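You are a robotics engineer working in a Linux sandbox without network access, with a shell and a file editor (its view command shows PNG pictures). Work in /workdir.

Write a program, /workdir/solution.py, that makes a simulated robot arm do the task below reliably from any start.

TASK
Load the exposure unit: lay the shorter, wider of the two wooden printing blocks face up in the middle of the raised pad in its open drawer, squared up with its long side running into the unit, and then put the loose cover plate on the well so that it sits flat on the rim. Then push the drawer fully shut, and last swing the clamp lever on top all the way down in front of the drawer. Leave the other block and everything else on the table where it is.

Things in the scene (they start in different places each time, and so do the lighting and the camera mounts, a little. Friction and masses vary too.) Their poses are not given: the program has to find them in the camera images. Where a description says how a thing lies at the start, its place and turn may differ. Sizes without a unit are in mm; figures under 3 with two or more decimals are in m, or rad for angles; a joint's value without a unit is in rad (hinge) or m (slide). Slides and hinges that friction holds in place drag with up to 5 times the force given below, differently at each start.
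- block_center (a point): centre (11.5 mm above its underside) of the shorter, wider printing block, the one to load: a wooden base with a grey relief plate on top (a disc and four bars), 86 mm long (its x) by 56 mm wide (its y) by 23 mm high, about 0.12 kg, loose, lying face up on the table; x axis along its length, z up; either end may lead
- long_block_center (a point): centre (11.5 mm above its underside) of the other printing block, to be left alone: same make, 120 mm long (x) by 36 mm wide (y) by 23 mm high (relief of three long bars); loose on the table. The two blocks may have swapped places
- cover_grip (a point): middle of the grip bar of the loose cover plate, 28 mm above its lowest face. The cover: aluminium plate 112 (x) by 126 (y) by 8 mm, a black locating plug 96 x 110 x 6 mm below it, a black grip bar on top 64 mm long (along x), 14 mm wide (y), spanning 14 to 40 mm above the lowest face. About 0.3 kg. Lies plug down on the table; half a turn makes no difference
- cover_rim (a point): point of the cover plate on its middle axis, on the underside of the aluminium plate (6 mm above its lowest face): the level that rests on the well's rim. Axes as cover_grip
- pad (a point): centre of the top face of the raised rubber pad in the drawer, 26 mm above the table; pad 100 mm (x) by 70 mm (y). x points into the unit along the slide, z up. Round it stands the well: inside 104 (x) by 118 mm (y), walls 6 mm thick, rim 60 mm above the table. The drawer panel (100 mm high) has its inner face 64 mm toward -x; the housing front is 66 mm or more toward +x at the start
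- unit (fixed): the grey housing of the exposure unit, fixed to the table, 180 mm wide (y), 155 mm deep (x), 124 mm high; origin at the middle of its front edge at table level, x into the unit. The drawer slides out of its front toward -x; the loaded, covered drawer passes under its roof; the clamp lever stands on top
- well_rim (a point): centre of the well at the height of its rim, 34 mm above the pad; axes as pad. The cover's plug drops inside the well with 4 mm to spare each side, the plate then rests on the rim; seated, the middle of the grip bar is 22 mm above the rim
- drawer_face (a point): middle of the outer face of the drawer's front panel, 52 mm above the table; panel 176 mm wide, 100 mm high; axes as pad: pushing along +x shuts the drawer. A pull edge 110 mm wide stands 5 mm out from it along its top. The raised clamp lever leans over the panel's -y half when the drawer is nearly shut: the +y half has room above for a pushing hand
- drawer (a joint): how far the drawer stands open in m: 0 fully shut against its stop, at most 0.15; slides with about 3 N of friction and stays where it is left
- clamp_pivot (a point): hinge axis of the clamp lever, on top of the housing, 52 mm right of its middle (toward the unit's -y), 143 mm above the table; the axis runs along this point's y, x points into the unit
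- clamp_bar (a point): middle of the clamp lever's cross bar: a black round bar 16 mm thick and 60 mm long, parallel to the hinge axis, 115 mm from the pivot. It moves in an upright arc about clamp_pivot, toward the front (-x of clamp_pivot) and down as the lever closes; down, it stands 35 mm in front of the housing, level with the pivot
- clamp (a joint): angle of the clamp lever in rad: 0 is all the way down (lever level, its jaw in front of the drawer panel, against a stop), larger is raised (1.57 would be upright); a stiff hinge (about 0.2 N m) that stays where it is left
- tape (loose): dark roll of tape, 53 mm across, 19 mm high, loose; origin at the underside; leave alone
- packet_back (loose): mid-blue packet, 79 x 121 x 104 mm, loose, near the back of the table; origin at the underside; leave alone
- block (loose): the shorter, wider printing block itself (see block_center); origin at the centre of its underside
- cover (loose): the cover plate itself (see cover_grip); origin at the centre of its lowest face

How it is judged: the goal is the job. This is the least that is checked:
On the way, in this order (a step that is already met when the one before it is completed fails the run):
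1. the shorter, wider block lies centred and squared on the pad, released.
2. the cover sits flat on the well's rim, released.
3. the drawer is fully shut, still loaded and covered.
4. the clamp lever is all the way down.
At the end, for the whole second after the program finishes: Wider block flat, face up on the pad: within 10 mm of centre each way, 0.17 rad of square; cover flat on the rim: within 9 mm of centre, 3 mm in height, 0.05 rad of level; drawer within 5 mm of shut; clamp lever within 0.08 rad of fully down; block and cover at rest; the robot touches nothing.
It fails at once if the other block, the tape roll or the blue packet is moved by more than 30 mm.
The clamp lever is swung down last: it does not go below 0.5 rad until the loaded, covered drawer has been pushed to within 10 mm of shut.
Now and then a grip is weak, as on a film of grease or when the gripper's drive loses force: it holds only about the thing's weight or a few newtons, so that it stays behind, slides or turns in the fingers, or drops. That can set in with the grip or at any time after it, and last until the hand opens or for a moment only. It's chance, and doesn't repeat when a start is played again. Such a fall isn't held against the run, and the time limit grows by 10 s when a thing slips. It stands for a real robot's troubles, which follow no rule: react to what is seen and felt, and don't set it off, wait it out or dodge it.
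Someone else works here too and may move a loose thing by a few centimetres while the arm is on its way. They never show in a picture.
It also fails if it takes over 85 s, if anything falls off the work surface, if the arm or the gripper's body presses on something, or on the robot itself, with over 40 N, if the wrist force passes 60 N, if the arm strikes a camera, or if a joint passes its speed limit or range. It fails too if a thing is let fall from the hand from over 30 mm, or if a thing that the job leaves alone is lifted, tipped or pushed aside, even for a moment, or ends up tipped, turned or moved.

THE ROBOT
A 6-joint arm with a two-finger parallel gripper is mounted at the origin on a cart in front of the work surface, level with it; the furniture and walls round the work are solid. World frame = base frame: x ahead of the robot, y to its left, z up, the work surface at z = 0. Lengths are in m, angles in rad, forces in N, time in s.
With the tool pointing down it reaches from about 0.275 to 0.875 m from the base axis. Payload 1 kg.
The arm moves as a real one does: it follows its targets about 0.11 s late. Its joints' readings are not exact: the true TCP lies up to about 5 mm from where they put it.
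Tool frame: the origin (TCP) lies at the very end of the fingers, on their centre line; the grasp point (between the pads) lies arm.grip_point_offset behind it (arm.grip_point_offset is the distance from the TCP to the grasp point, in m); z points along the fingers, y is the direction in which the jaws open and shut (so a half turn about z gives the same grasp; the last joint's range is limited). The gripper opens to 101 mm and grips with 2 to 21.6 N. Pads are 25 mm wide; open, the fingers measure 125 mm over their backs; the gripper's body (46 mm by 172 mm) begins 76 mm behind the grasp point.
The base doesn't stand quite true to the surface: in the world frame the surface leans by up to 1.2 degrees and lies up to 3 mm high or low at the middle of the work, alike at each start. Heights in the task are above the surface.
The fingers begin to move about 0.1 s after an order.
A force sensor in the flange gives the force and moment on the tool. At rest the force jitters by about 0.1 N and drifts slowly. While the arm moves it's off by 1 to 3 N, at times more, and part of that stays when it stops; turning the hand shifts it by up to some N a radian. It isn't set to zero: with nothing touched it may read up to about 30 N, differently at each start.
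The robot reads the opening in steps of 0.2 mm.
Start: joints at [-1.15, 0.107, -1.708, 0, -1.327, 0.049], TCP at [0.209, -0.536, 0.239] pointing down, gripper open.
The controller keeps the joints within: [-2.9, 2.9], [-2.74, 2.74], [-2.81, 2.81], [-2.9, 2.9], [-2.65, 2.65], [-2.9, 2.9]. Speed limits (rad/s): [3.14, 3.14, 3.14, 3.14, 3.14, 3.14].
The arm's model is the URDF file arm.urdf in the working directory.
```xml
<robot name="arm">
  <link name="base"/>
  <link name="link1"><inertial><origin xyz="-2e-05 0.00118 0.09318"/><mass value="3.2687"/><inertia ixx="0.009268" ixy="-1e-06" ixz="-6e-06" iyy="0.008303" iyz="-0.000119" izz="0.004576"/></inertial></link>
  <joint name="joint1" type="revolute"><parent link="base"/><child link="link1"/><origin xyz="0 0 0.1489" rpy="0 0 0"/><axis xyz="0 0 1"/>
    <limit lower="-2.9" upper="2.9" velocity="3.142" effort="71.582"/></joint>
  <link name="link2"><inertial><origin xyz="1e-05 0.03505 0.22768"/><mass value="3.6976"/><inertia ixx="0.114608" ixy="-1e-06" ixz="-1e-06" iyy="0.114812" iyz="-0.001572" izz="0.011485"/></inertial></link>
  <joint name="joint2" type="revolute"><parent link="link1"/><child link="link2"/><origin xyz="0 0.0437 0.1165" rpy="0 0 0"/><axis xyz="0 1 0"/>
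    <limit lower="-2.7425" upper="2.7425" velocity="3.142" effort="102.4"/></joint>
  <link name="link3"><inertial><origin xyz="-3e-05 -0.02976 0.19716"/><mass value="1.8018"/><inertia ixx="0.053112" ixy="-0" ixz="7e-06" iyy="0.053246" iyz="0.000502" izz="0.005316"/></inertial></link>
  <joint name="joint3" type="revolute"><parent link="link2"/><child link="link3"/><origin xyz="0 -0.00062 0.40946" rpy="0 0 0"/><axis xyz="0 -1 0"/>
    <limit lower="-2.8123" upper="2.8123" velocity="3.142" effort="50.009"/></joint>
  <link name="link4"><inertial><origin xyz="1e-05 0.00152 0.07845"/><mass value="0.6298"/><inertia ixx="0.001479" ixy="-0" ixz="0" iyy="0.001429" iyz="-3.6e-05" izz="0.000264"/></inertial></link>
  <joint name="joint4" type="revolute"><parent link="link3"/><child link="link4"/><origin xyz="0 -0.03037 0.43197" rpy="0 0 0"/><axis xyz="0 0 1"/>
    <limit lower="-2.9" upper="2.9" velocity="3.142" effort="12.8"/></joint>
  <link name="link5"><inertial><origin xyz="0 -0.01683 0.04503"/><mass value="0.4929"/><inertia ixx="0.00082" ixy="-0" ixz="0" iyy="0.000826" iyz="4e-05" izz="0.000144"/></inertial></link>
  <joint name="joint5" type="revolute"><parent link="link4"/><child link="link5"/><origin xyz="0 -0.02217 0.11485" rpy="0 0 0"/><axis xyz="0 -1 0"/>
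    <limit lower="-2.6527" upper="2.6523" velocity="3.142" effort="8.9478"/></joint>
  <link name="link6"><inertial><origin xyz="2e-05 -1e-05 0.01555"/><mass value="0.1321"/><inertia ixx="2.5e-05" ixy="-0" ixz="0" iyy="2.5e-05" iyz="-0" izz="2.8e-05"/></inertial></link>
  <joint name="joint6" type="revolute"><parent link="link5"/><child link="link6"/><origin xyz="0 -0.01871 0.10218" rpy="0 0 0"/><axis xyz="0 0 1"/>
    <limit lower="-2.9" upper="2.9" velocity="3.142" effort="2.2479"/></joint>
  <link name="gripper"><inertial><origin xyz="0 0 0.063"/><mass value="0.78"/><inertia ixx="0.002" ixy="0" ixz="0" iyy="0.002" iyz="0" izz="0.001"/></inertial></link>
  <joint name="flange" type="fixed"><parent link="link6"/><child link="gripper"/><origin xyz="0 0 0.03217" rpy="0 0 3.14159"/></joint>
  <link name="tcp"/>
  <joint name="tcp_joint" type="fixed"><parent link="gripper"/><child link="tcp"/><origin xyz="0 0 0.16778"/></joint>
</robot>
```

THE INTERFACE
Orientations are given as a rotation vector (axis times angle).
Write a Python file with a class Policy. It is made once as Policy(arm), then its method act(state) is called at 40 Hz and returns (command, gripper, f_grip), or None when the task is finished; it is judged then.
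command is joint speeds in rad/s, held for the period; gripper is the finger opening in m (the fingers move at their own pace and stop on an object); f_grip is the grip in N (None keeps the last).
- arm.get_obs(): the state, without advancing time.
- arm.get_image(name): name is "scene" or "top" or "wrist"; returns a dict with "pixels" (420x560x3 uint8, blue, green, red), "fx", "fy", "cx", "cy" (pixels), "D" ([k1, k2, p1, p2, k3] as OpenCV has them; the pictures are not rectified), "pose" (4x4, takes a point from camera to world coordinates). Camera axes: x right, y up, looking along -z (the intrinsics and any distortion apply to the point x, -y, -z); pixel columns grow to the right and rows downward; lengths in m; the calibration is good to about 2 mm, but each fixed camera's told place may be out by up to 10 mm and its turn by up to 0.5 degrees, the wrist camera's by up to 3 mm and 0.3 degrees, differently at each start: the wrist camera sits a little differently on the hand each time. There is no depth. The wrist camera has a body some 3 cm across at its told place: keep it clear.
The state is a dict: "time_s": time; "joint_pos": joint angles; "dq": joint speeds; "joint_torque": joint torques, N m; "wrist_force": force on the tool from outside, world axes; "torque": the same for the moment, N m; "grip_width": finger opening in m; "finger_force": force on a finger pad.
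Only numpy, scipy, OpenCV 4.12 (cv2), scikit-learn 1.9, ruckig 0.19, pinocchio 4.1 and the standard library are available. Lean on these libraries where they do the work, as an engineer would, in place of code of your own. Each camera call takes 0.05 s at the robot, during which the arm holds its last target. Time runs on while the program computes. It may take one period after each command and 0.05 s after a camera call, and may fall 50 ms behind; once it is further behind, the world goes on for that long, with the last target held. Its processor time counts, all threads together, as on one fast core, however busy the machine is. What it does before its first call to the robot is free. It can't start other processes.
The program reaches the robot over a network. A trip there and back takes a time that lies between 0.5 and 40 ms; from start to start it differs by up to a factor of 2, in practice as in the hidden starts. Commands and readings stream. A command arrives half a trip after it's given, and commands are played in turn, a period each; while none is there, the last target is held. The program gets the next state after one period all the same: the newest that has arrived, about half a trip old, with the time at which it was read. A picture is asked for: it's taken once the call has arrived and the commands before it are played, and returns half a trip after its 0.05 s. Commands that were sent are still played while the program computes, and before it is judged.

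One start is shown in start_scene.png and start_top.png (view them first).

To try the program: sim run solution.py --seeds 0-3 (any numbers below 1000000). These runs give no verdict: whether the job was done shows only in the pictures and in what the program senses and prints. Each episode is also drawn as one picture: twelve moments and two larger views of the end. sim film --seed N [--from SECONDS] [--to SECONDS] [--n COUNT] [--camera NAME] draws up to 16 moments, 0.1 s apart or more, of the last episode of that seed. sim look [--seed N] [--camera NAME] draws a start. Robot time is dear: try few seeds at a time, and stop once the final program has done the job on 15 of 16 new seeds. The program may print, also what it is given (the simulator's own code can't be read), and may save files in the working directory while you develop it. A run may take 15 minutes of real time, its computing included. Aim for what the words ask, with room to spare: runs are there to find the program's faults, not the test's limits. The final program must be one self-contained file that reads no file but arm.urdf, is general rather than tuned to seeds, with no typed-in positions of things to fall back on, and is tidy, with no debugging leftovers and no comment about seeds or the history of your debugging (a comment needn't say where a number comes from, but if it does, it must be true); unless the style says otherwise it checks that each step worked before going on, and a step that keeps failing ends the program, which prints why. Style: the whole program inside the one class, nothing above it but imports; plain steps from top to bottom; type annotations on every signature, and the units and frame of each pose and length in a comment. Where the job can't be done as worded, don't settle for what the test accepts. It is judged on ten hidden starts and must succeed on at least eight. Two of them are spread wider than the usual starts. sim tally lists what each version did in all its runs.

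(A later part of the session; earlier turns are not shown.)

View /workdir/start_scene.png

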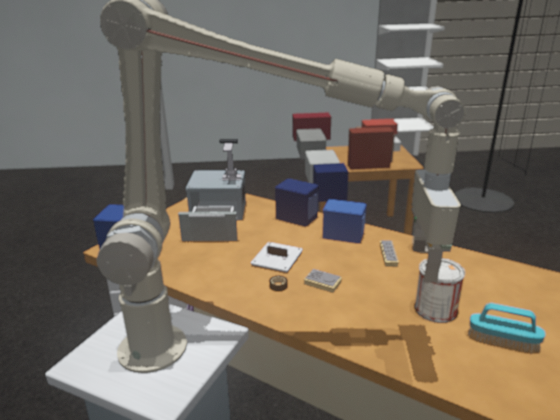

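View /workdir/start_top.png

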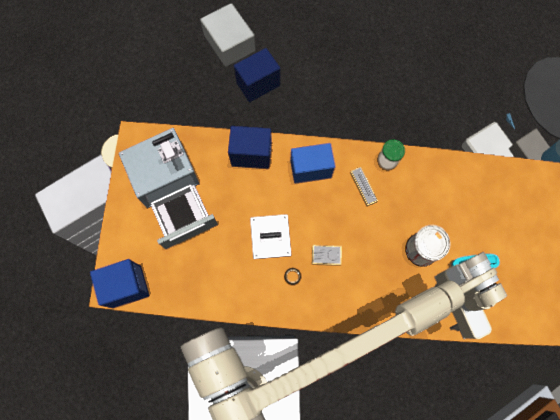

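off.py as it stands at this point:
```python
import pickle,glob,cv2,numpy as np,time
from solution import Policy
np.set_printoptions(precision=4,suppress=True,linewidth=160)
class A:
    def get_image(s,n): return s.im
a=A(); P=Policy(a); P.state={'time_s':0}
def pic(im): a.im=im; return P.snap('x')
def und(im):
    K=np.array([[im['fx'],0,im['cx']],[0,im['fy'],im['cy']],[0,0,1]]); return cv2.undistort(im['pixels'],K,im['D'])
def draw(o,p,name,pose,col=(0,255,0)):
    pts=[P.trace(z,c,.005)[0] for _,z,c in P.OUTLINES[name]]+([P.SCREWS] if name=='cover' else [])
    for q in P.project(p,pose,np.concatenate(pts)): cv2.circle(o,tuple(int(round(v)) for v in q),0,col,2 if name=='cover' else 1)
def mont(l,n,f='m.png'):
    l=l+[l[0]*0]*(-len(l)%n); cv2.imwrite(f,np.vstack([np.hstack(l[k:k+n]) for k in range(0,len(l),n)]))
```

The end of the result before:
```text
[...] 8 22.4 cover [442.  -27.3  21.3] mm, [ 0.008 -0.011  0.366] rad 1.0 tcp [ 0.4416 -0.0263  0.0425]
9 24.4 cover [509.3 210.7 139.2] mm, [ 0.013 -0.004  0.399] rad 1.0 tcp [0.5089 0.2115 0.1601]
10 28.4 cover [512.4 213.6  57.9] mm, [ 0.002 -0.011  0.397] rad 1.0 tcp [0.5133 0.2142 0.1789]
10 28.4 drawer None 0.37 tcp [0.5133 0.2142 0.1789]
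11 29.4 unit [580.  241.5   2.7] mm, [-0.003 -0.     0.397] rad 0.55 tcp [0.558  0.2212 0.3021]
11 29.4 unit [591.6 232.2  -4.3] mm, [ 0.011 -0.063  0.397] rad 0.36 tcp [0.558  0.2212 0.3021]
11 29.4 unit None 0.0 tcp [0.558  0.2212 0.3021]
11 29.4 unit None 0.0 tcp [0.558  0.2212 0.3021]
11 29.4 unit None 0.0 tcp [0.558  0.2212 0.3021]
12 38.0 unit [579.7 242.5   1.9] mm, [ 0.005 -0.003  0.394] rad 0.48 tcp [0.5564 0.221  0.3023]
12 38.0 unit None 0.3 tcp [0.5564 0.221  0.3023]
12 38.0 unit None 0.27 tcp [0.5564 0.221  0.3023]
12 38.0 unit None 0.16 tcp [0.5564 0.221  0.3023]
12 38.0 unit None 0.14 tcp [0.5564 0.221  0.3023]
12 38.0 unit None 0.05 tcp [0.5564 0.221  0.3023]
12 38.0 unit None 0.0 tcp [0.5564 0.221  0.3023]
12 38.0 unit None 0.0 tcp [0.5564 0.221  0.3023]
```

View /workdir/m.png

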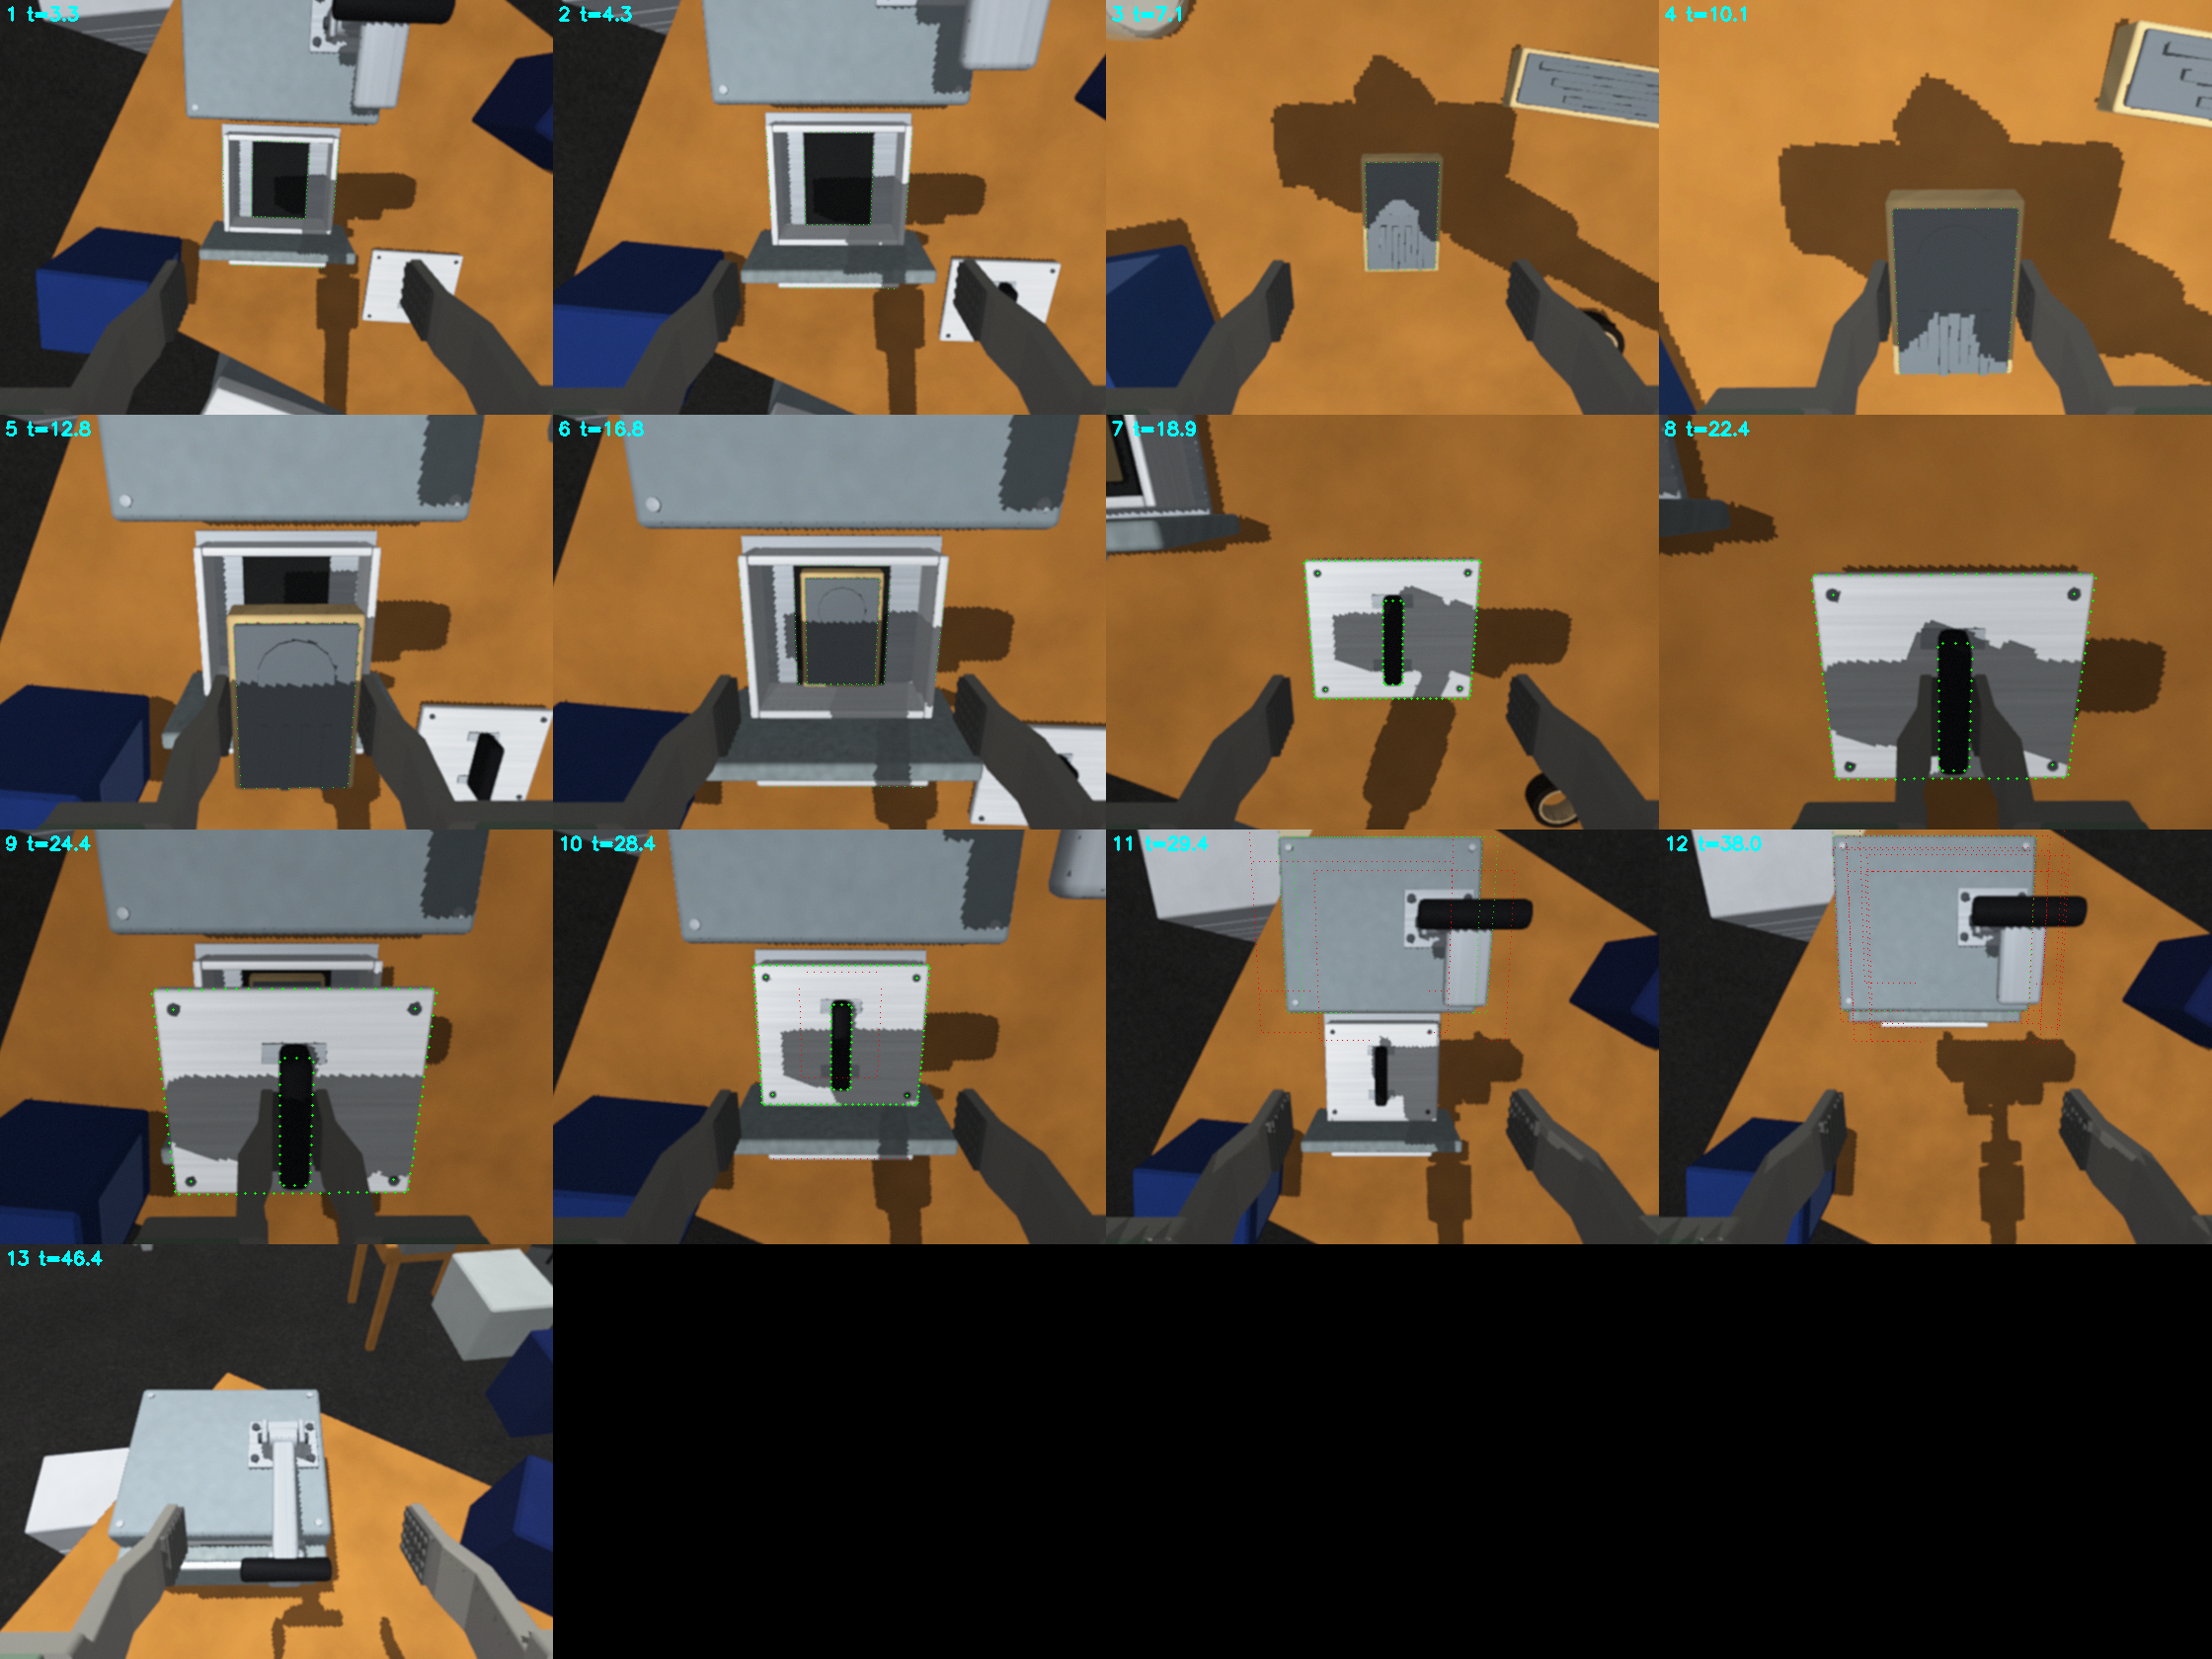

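```bash
cd /workdir; cat > tr.py <<'E'
from off import *
import sys,pinocchio as pin
f=f'd/r{sys.argv[1]}.pkl' if sys.argv[1]!='-' else sorted(glob.glob('d/r*.pkl'))[-1]
D=pickle.load(open(f,'rb')); B=np.linalg.inv(D['poses'][sys.argv[2]]); t0,t1,n=float(sys.argv[3]),float(sys.argv[4]),int(sys.argv[5])
np.set_printoptions(precision=1,suppress=True,linewidth=200,floatmode='fixed')
for st,q,w in [l for l in D['log'] if t0<=l[0]['time_s']<=t1][::n]:
    T=B@P.forward(st['joint_pos']); C=B@P.forward(q)
    print('%.2f'%st['time_s'],T[:3,3]*1e3,'cmd-',(C-T)[:3,3]*1e3,'F',B[:3,:3]@st['wrist_force'],'tilt %.3f w %.1f ff %.1f'%(np.arcsin(T[0,2]),st['grip_width']*1e3,st['finger_force']))
E
python tr.py - drawer 24 28 4; echo;  python tr.py - unit 31.5 36 6; echo; python tr.py - unit 39.5 45 4
```

```text
24.01 [-20.0 -23.5 156.6] cmd- [17.8 20.7  3.4] F [ -7.9   3.6 -14.4] tilt -0.003 w 14.0 ff 21.6
24.11 [ -6.2  -5.7 156.2] cmd- [6.2 5.6 3.8] F [ -7.1   4.1 -14.2] tilt -0.004 w 14.0 ff 21.6
24.21 [ -2.2   0.3 156.3] cmd- [ 2.2 -0.3  3.7] F [ -8.2   2.3 -14.7] tilt -0.007 w 14.0 ff 21.6
24.31 [ -1.7  -0.7 157.5] cmd- [1.7 0.7 2.5] F [ -9.2   0.5 -14.4] tilt -0.006 w 14.0 ff 21.6
24.41 [ -1.5  -0.2 158.2] cmd- [ 0.1 -0.1 -0.2] F [ -9.2   1.8 -14.0] tilt -0.005 w 14.0 ff 21.6
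24.57 [ -0.9  -0.4 159.2] cmd- [-0.1  0.5 -5.7] F [ -8.4   2.6 -14.3] tilt -0.003 w 14.0 ff 21.6
24.67 [  0.3  -0.6 158.7] cmd- [ -0.6   1.5 -15.2] F [-10.1   2.5 -13.7] tilt -0.000 w 14.0 ff 21.6
24.77 [  3.8   0.2 151.7] cmd- [ -3.7   0.9 -11.8] F [ -8.3   1.6 -14.0] tilt 0.003 w 14.0 ff 21.6
24.87 [ -0.4   1.3 141.0] cmd- [ 0.4 -0.1 -2.2] F [ -9.3   2.5 -16.2] tilt -0.013 w 14.0 ff 21.6
24.97 [ -0.3   1.1 139.4] cmd- [ 0.4  0.1 -9.7] F [ -9.5   1.8 -14.5] tilt -0.013 w 14.0 ff 21.6
25.07 [  5.1   1.3 138.6] cmd- [ -5.0  -0.2 -20.9] F [ -7.1   1.9 -12.9] tilt 0.002 w 14.0 ff 21.6
25.17 [  2.7   1.4 125.1] cmd- [ -2.7  -0.2 -19.4] F [ -8.6   1.2 -14.0] tilt -0.005 w 14.0 ff 21.6
25.27 [ -0.7   1.3 109.4] cmd- [  0.8  -0.1 -15.7] F [ -9.5   0.3 -15.2] tilt -0.014 w 14.0 ff 21.6
25.37 [ 1.0  1.4 98.6] cmd- [ -1.0  -0.2 -13.1] F [ -8.8   1.3 -13.1] tilt -0.009 w 14.0 ff 21.6
25.47 [ 1.2  1.4 88.8] cmd- [-1.1 -0.3 -3.8] F [ -7.7   1.8 -14.9] tilt -0.009 w 14.0 ff 21.6
25.57 [-1.2  1.3 84.5] cmd- [ 1.3 -0.2  0.4] F [ -9.6   1.1 -15.7] tilt -0.015 w 14.0 ff 21.6
25.67 [ 2.1  1.4 86.6] cmd- [-2.1 -0.2 -1.8] F [ -8.2   1.8 -13.8] tilt -0.006 w 14.0 ff 21.6
25.77 [ 1.4  1.4 86.5] cmd- [-1.3 -0.2 -3.3] F [ -8.7   1.8 -13.4] tilt -0.008 w 14.0 ff 21.6
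25.87 [ 1.4  1.4 85.7] cmd- [-1.3 -0.2 -4.6] F [ -9.1   1.8 -14.5] tilt -0.008 w 14.0 ff 21.6
25.97 [ 3.2  1.5 85.2] cmd- [-3.1 -0.3 -6.0] F [ -8.5   1.4 -13.2] tilt -0.004 w 14.0 ff 21.6
26.07 [ 1.9  1.4 82.3] cmd- [-1.8 -0.3 -5.1] F [ -9.0   1.5 -13.5] tilt -0.007 w 14.0 ff 21.6
26.17 [ 1.2  1.4 79.4] cmd- [-1.1 -0.3 -4.2] F [ -8.9   1.6 -14.9] tilt -0.009 w 14.0 ff 21.6
26.27 [ 1.6  1.4 77.7] cmd- [-1.5 -0.3 -4.5] F [ -9.5   1.4 -13.2] tilt -0.008 w 14.0 ff 21.6
26.37 [ 3.1  1.6 77.4] cmd- [-3.1 -0.4 -6.2] F [ -9.8   0.7 -11.1] tilt -0.004 w 14.0 ff 21.6
26.47 [ 3.1  1.5 77.0] cmd- [-2.0 -0.2 -4.7] F [-11.2   0.6  -7.3] tilt -0.005 w 14.0 ff 21.6
26.57 [ 3.0  1.4 76.8] cmd- [0.1 0.1 0.3] F [-12.7   1.1  -5.0] tilt -0.005 w 14.0 ff 21.7
26.67 [ 3.1  1.5 77.1] cmd- [ 0.0 -0.0 -0.1] F [-10.5   1.5 -11.2] tilt -0.004 w 14.0 ff 21.6
26.77 [ 3.1  1.5 77.1] cmd- [ 0.0 -0.0 -0.0] F [-10.3   0.9 -11.6] tilt -0.004 w 14.0 ff 21.6
26.87 [ 4.3  1.6 77.5] cmd- [-1.2 -0.1 -0.5] F [ -9.9   2.2 -11.8] tilt -0.001 w 18.6 ff 0.0
26.97 [ 5.3  1.7 78.8] cmd- [-2.2 -0.2 -1.8] F [ -8.9   2.1 -11.1] tilt 0.001 w 31.7 ff 0.0
27.07 [ 4.7  1.7 78.5] cmd- [-1.6 -0.2 -1.5] F [ -8.4   1.4 -12.0] tilt -0.001 w 45.7 ff 0.0
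27.17 [ 5.0  1.8 78.8] cmd- [-1.9 -0.3 -1.7] F [ -8.4   1.8 -11.5] tilt -0.000 w 57.5 ff 0.0
27.27 [ 4.8  1.8 78.8] cmd- [-1.7 -0.3  0.7] F [ -8.1   1.9 -11.4] tilt -0.000 w 59.7 ff 0.0
27.37 [ 4.0  1.8 79.4] cmd- [-0.6 -0.2 15.2] F [ -8.5   1.3 -12.3] tilt -0.003 w 59.9 ff 0.0
27.47 [ 1.6  1.7 87.5] cmd- [ 2.3 -0.1 35.5] F [ -9.3   2.6 -12.3] tilt -0.009 w 59.9 ff 0.0
27.57 [  2.8   1.8 112.1] cmd- [ 1.8 -0.1 41.7] F [ -8.5   2.1 -12.5] tilt -0.006 w 59.9 ff 0.0
27.67 [  6.0   1.9 145.6] cmd- [-1.2 -0.2 27.8] F [ -9.2   2.2 -11.4] tilt 0.004 w 59.9 ff 0.0
27.77 [  8.5   2.1 172.5] cmd- [-3.5 -0.3  6.3] F [-8.5  2.4 -9.2] tilt 0.012 w 59.9 ff 0.0
27.87 [  8.5   2.2 183.0] cmd- [-3.7 -0.5 -4.3] F [ -8.7   1.5 -10.1] tilt 0.013 w 59.9 ff 0.0
27.97 [  5.6   2.3 180.5] cmd- [-2.4 -1.9 -4.2] F [ -9.7   1.0 -11.9] tilt 0.004 w 60.6 ff 0.0

31.52 [-182.9   28.8   56.3] cmd- [ 6.3 -0.3 -0.5] F [ -8.3   2.4 -13.5] tilt 0.402 w 0.4 ff 0.0
31.67 [-175.0   28.8   56.5] cmd- [ 5.8 -0.3 -0.7] F [ -6.9   1.6 -14.6] tilt 0.402 w 0.4 ff 0.0
31.82 [-167.6   28.7   56.2] cmd- [ 3.4 -0.2 -0.4] F [ -7.0   1.7 -14.0] tilt 0.401 w 0.4 ff 0.0
31.97 [-164.5   28.6   55.8] cmd- [ 0.3 -0.0 -0.1] F [ -9.5   1.6 -13.3] tilt 0.399 w 0.4 ff 0.8
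32.12 [-164.4   28.6   55.8] cmd- [ 2.6 -0.0 -0.0] F [-10.1   2.1 -12.5] tilt 0.399 w 0.4 ff 1.3
32.27 [-162.3   28.5   55.6] cmd- [12.3  0.0  0.1] F [-15.7   1.8  -7.3] tilt 0.395 w 0.4 ff 3.7
32.42 [-150.1   28.6   55.8] cmd- [12.1 -0.0 -0.1] F [-14.7   2.2  -8.2] tilt 0.396 w 0.4 ff 3.2
32.57 [-137.6   28.7   56.0] cmd- [11.6 -0.1 -0.3] F [-14.0   2.0  -8.0] tilt 0.397 w 0.4 ff 3.1
32.72 [-125.3   28.8   56.2] cmd- [11.2 -0.1 -0.4] F [-13.5   2.4  -7.4] tilt 0.398 w 0.4 ff 3.1
32.87 [-113.1   28.9   56.3] cmd- [11.0 -0.2 -0.5] F [-13.5   1.6  -9.1] tilt 0.398 w 0.4 ff 2.9
33.02 [-102.2   28.8   55.2] cmd- [12.1 -0.1  0.5] F [-14.8   2.3  -8.9] tilt 0.395 w 0.4 ff 3.2
33.17 [-89.8  28.9  55.4] cmd- [11.7 -0.1  0.3] F [-12.9   2.2  -8.1] tilt 0.396 w 0.4 ff 3.1
33.32 [-77.5  29.0  55.6] cmd- [11.4 -0.2  0.1] F [-13.3   1.8  -7.7] tilt 0.397 w 0.4 ff 3.1
33.47 [-65.8  29.0  55.1] cmd- [11.7 -0.1  0.7] F [-14.4   2.9  -8.5] tilt 0.396 w 0.4 ff 3.0
33.62 [-54.1  29.0  54.7] cmd- [12.0 -0.1  1.1] F [-13.0   2.8  -9.4] tilt 0.395 w 0.4 ff 3.0
33.77 [-41.8  29.1  54.9] cmd- [ 6.1 -0.2  0.9] F [-12.7   1.2  -8.6] tilt 0.396 w 0.4 ff 3.0
33.92 [-35.9  29.1  55.0] cmd- [ 0.1 -0.2  0.8] F [-13.2   1.5  -9.1] tilt 0.398 w 0.4 ff 2.3
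34.07 [-35.9  29.1  54.9] cmd- [ 1.2 -0.2  0.8] F [-13.2   1.9 -10.1] tilt 0.398 w 0.4 ff 2.3
34.22 [-35.7  29.1  55.0] cmd- [ 3.2 -0.2  0.8] F [-14.8   2.2  -9.9] tilt 0.397 w 0.4 ff 3.0
34.37 [-33.4  29.1  55.0] cmd- [ 3.2 -0.2  0.8] F [-12.8   1.5 -10.0] tilt 0.397 w 0.4 ff 2.8
34.52 [-31.1  29.1  55.0] cmd- [ 3.2 -0.2  0.7] F [-13.1   2.5  -9.3] tilt 0.397 w 0.4 ff 2.8
34.67 [-28.8  29.1  55.1] cmd- [ 3.1 -0.2  0.7] F [-12.8   3.1  -8.9] tilt 0.397 w 0.4 ff 2.8
34.82 [-26.5  29.2  55.1] cmd- [ 3.1 -0.2  0.7] F [-13.5   2.4  -9.6] tilt 0.398 w 0.4 ff 2.8
34.97 [-24.2  29.2  55.2] cmd- [ 3.0 -0.2  0.6] F [-13.1   2.1 -10.6] tilt 0.398 w 0.4 ff 2.8
35.12 [-22.1  29.2  55.1] cmd- [ 3.2 -0.2  0.6] F [-14.1   2.2  -9.2] tilt 0.397 w 0.4 ff 3.2
35.27 [-22.0  29.2  55.1] cmd- [ 5.3 -0.2  0.7] F [-19.8   2.6  -4.2] tilt 0.391 w 0.4 ff 5.8
35.42 [-22.0  29.2  55.0] cmd- [ 7.5 -0.2  0.7] F [-25.1   2.7   0.3] tilt 0.385 w 0.4 ff 8.3
35.57 [-22.0  29.2  55.1] cmd- [ 0.0 -0.0 -0.1] F [-26.1   2.8   1.6] tilt 0.380 w 0.4 ff 8.8
35.72 [-22.2  29.2  55.3] cmd- [-0.0 -0.0 -0.1] F [-15.6   2.6  -8.3] tilt 0.381 w 0.4 ff 3.7
35.87 [-22.3  29.1  55.5] cmd- [-14.6  -0.1   7.0] F [-10.4   3.1 -13.0] tilt 0.384 w 0.4 ff 1.5

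39.50 [100.9 -52.3 247.7] cmd- [0.6 0.3 0.7] F [ -9.2   2.3 -12.9] tilt 0.150 w 26.0 ff 0.0
39.60 [102.2 -52.3 250.4] cmd- [-1.0  0.3 -2.0] F [ -8.2   2.2 -11.6] tilt 0.156 w 26.0 ff 0.0
39.70 [101.7 -52.2 249.1] cmd- [-4.0  0.2 -1.3] F [ -7.8   1.5 -12.4] tilt 0.154 w 26.0 ff 0.0
39.80 [ 99.4 -52.2 248.8] cmd- [-5.7  0.2 -1.6] F [ -8.8   1.9 -13.1] tilt 0.154 w 26.0 ff 0.0
39.90 [ 96.1 -52.0 249.7] cmd- [-6.1 -0.0 -3.1] F [ -7.4   1.6 -12.1] tilt 0.156 w 26.0 ff 0.0
40.00 [ 91.8 -52.0 249.0] cmd- [-2.2 -0.0 -2.4] F [ -7.7   1.9 -12.9] tilt 0.155 w 26.0 ff 0.0
40.10 [ 90.9 -51.8 248.8] cmd- [-1.2 -0.2 -2.2] F [ -8.2   1.8 -12.8] tilt 0.157 w 26.0 ff 0.2
40.20 [ 90.9 -51.8 248.7] cmd- [-1.4 -0.2 -2.1] F [ -7.3   2.0 -11.9] tilt 0.157 w 26.0 ff 0.5
40.30 [ 90.9 -51.9 248.7] cmd- [-5.3 -0.1 -2.3] F [ -7.5   2.1 -11.7] tilt 0.158 w 26.0 ff 0.3
40.40 [ 91.0 -51.9 248.9] cmd- [-13.2  -0.1  -3.2] F [ -4.7   2.3 -11.7] tilt 0.175 w 26.0 ff 1.6
40.50 [ 88.8 -51.8 249.4] cmd- [-18.9  -0.2  -5.0] F [  1.1   1.0 -14.4] tilt 0.217 w 26.0 ff 3.8
40.60 [ 79.9 -51.9 248.8] cmd- [-17.7  -0.1  -6.4] F [  0.9   2.5 -16.3] tilt 0.249 w 26.0 ff 3.7
40.70 [ 72.0 -51.9 247.7] cmd- [-17.3  -0.1  -7.8] F [  0.2   0.3 -15.8] tilt 0.285 w 26.0 ff 3.7
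40.80 [ 64.5 -51.9 246.2] cmd- [-17.1  -0.1  -9.3] F [  1.1   2.0 -16.2] tilt 0.321 w 26.0 ff 3.8
40.90 [ 57.2 -51.9 244.1] cmd- [-16.8  -0.1 -10.8] F [  1.9   1.2 -16.5] tilt 0.357 w 26.0 ff 3.8
41.00 [ 50.3 -51.9 241.6] cmd- [-16.6  -0.1 -12.5] F [  1.7   1.6 -17.1] tilt 0.393 w 26.0 ff 3.9
41.10 [ 43.8 -51.9 238.7] cmd- [-16.4  -0.1 -14.2] F [  2.4   1.3 -16.7] tilt 0.430 w 26.0 ff 4.0
41.20 [ 37.7 -51.9 235.5] cmd- [-16.3  -0.1 -16.0] F [  2.7   2.2 -16.5] tilt 0.467 w 26.0 ff 4.1
41.30 [ 32.0 -51.9 232.1] cmd- [-16.2  -0.1 -18.1] F [  4.5   1.2 -17.2] tilt 0.504 w 26.0 ff 4.2
41.40 [ 26.8 -51.9 228.5] cmd- [-16.1  -0.1 -20.4] F [  3.7   1.7 -16.1] tilt 0.541 w 26.0 ff 4.2
41.50 [ 22.1 -51.9 224.7] cmd- [-15.9  -0.1 -22.8] F [  2.9   2.7 -15.8] tilt 0.578 w 26.0 ff 4.2
41.60 [ 17.8 -51.9 220.7] cmd- [-15.7  -0.1 -25.4] F [  2.2   2.3 -13.0] tilt 0.615 w 26.0 ff 4.0
41.70 [ 13.7 -51.8 216.5] cmd- [-15.2  -0.2 -28.0] F [ -0.8   2.2 -10.2] tilt 0.652 w 26.0 ff 3.6
41.80 [  9.9 -51.8 211.7] cmd- [-14.4  -0.2 -30.3] F [-5.5  2.8 -7.0] tilt 0.687 w 26.0 ff 3.1
41.90 [  6.9 -52.1 205.4] cmd- [-13.9   0.1 -31.3] F [-5.2  2.0 -7.2] tilt 0.723 w 26.0 ff 3.1
42.00 [  3.8 -52.2 197.6] cmd- [-12.7   0.3 -30.8] F [-4.3  1.8 -8.3] tilt 0.757 w 26.0 ff 3.0
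42.10 [  1.4 -52.3 189.6] cmd- [-11.1   0.3 -27.7] F [-5.3  2.2 -8.5] tilt 0.790 w 26.0 ff 3.0
42.20 [ -1.5 -52.3 181.3] cmd- [ -8.3   0.3 -19.8] F [ -3.8   3.2 -10.2] tilt 0.812 w 26.0 ff 3.0
42.30 [ -2.5 -52.3 178.6] cmd- [ -7.3   0.3 -17.1] F [ -4.8   1.8 -11.0] tilt 0.818 w 26.0 ff 2.5
42.40 [ -2.4 -52.3 178.6] cmd- [ -7.4   0.3 -17.1] F [ -5.4   2.3 -10.1] tilt 0.820 w 26.0 ff 2.3
42.50 [ -2.4 -52.3 178.6] cmd- [ -7.5   0.3 -18.1] F [ -5.9   2.0 -10.2] tilt 0.820 w 26.0 ff 2.3
42.60 [ -2.1 -52.4 178.4] cmd- [ -7.9   0.4 -19.5] F [ -5.5   1.7 -10.1] tilt 0.823 w 26.0 ff 2.4
42.70 [ -1.6 -52.5 178.1] cmd- [ -8.5   0.5 -20.6] F [-4.4  2.0 -9.8] tilt 0.829 w 26.0 ff 2.7
42.80 [ -1.1 -52.5 177.5] cmd- [ -9.1   0.5 -21.5] F [-4.6  2.9 -9.0] tilt 0.834 w 26.0 ff 2.8
42.90 [ -1.3 -52.6 176.0] cmd- [ -9.1   0.6 -21.5] F [-4.8  2.9 -9.9] tilt 0.838 w 26.0 ff 2.8
43.00 [ -1.5 -52.6 174.3] cmd- [ -9.0   0.6 -21.2] F [-5.1  2.4 -9.1] tilt 0.841 w 26.0 ff 2.8
43.10 [ -1.6 -52.6 172.7] cmd- [ -9.1   0.6 -21.2] F [-5.2  1.7 -9.2] tilt 0.845 w 26.0 ff 2.8
43.20 [ -1.8 -52.6 171.2] cmd- [ -9.0   0.6 -21.1] F [-4.9  3.1 -9.8] tilt 0.849 w 26.0 ff 2.8
43.30 [ -1.9 -52.6 169.6] cmd- [ -9.0   0.6 -21.1] F [-4.8  1.9 -8.7] tilt 0.852 w 26.0 ff 2.8
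43.40 [ -2.0 -52.6 168.1] cmd- [ -9.1   0.6 -21.1] F [-4.9  1.9 -9.5] tilt 0.856 w 26.0 ff 2.8
43.50 [ -2.0 -52.7 166.6] cmd- [ -9.1   0.7 -21.1] F [-4.6  2.7 -9.4] tilt 0.860 w 26.0 ff 2.8
43.60 [ -2.1 -52.7 165.1] cmd- [ -9.2   0.7 -21.1] F [-5.4  2.4 -9.6] tilt 0.864 w 26.0 ff 2.8
43.70 [ -2.2 -52.7 163.7] cmd- [ -9.3   0.7 -21.1] F [-5.2  2.7 -9.1] tilt 0.868 w 26.0 ff 2.8
43.80 [ -2.2 -52.6 162.3] cmd- [ -9.3   0.6 -21.2] F [-5.0  2.5 -9.1] tilt 0.872 w 26.0 ff 2.9
43.90 [ -2.3 -52.6 160.8] cmd- [ -9.4   0.6 -21.1] F [-5.3  2.4 -9.2] tilt 0.875 w 26.0 ff 2.9
44.00 [ -2.4 -52.6 159.3] cmd- [ -9.3   0.6 -20.1] F [-5.6  1.9 -9.0] tilt 0.879 w 26.0 ff 2.9
44.10 [ -2.6 -52.6 158.2] cmd- [ -9.1   0.6 -19.0] F [-5.0  2.2 -9.5] tilt 0.880 w 26.0 ff 3.0
44.20 [ -2.6 -52.6 158.2] cmd- [ -9.2   0.6 -19.0] F [-5.2  2.6 -9.6] tilt 0.881 w 26.0 ff 2.9
44.30 [ -2.6 -52.6 158.2] cmd- [ -9.0   0.6 -17.5] F [-5.5  2.4 -9.7] tilt 0.881 w 26.0 ff 2.9
44.40 [ -2.6 -52.7 158.2] cmd- [-7.8  0.6 -9.0] F [ -4.4   2.9 -10.6] tilt 0.880 w 26.0 ff 3.0
44.50 [ -4.0 -52.8 159.3] cmd- [-4.2  0.5  6.8] F [  3.0   2.7 -17.6] tilt 0.874 w 26.0 ff 2.4
44.60 [ -8.8 -51.9 164.3] cmd- [ 3.3 -0.6 21.7] F [ -4.5   0.8 -17.7] tilt 0.860 w 26.0 ff 0.0
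44.70 [ -9.3 -52.1 179.0] cmd- [ 5.8 -0.4 22.1] F [ -4.6   1.3 -18.9] tilt 0.862 w 26.0 ff 0.0
44.80 [ -4.9 -52.8 200.1] cmd- [2.2 0.1 7.4] F [ -4.3   1.7 -17.0] tilt 0.878 w 26.0 ff 0.0
44.90 [ -3.1 -52.9 210.5] cmd- [ 0.5  0.3 -2.4] F [ -3.7   2.4 -16.2] tilt 0.885 w 26.0 ff 0.0
45.00 [ -3.5 -52.9 210.1] cmd- [-0.9  0.3 -0.3] F [ -4.3   1.6 -17.2] tilt 0.882 w 26.0 ff 0.0
```

```bash
cd /workdir; cat > id.py <<'E'
from off import *
import pinocchio as pin
D=pickle.load(open(sorted(glob.glob('d/r*.pkl'))[-1],'rb')); L=D['log']
t=np.array([l[0]['time_s'] for l in L]); q=np.array([l[0]['joint_pos'] for l in L]); c=np.array([l[1] for l in L]); tau=np.array([l[0]['joint_torque'] for l in L])
g=np.array([pin.computeGeneralizedGravity(P.model,P.data,x).copy() for x in q])
np.set_printoptions(precision=1,suppress=True,linewidth=200,floatmode='fixed')
for T in (24.3,26.4,27.1,33.95,35.5,40.2,41.2,42.4,44.2,45.5,46.3):
    i=np.searchsorted(t,T); print(T,q[i],'err mrad',(c[i]-q[i])*1e3,'tau-g',np.round((tau-g)[i]*10))
W,H=1800,260; img=np.full((H*6,W,3),255,np.uint8)
for r,(j,t0,t1) in enumerate([(1,22,29),(2,22,29),(4,22,29),(1,5,12),(2,5,12),(0,22,29)]):
    m=(t>t0)&(t<t1); cd=np.interp(t-.135,t,c[:,j]); e=(q[:,j]-cd)*1e3; v=np.gradient(c[:,j],t)*30
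    for y,col in ((e*0,(200,200,200)),(v,(0,160,0)),(e*8,(0,0,255))):
        cv2.polylines(img,[np.c_[(t[m]-t0)/(t1-t0)*W,r*H+H/2-np.clip(y[m],-H/2,H/2)].astype(int)],False,col,1,16)
    cv2.putText(img,f'j{j+1} {t0}-{t1}s red: q - delayed cmd, 8px/mrad',(5,r*H+20),0,.6,0)
cv2.imwrite('m.png',img)
E
python id.py
```

View /workdir/m.png

```text
24.3 [ 0.4  0.1 -1.9 -0.0 -1.2  0.0] err mrad [ 0.5 -2.7  2.0  1.0  1.5  0.2] tau-g [ -3.0 -31.0  23.0  -2.0  -1.0   1.0]
26.4 [ 0.5  0.2 -1.9 -0.0 -1.0  0.1] err mrad [-0.1  7.8 -6.0 -0.6  6.3  1.2] tau-g [  6.0  18.0 -13.0  -1.0   3.0   1.0]
27.1 [ 0.5  0.2 -1.9 -0.0 -1.0  0.1] err mrad [-0.3  1.1 -1.9  0.0 -1.3 -0.5] tau-g [  8.0 -16.0   6.0   1.0  -1.0   0.0]
33.95 [ 0.5  0.1 -2.1 -0.1 -0.5  0.2] err mrad [-0.5 -2.0 -0.8  0.2  0.9  0.0] tau-g [-11.0  15.0   8.0   1.0   7.0  -0.0]
35.5 [ 0.5  0.1 -2.1 -0.1 -0.5  0.2] err mrad [-0.0 -0.9 -1.6 -0.4  2.7  0.4] tau-g [-22.0  70.0  25.0  -3.0  29.0   0.0]
40.2 [ 0.4  0.3 -1.4  0.0 -1.2 -0.0] err mrad [-0.3  0.2 -3.4  0.1  0.1  0.0] tau-g [ -6.0  -8.0 -13.0  -0.0  -2.0  -0.0]
41.2 [ 0.4  0.0 -1.9  0.0 -0.8 -0.1] err mrad [ -2.5 -36.9 -73.1   5.8  56.2  -5.9] tau-g [-13.0 -24.0 -42.0   1.0 -23.0  -0.0]
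42.4 [ 0.3 -0.1 -2.3  0.2 -0.2 -0.2] err mrad [ -0.5  14.3 -11.5   2.4  -1.5  -1.4] tau-g [-11.0  44.0 -53.0   3.0 -12.0  -0.0]
44.2 [ 0.3 -0.1 -2.3  0.5 -0.1 -0.5] err mrad [ -0.8  15.3 -13.2   2.0  -2.8  -4.4] tau-g [-12.0  56.0 -59.0   1.0 -12.0  -1.0]
45.5 [ 0.3 -0.3 -2.3  0.2 -0.3 -0.2] err mrad [-0.7  2.2 -2.5 -0.5  0.8  0.5] tau-g [ -7.0   1.0 -13.0  -1.0  -2.0   0.0]
46.3 [ 0.3 -0.3 -2.3  0.2 -0.3 -0.2] err mrad [ 0.4  0.2 -0.8 -0.0  0.7  0.0] tau-g [-7.0  8.0  8.0 -2.0  0.0  0.0]
```

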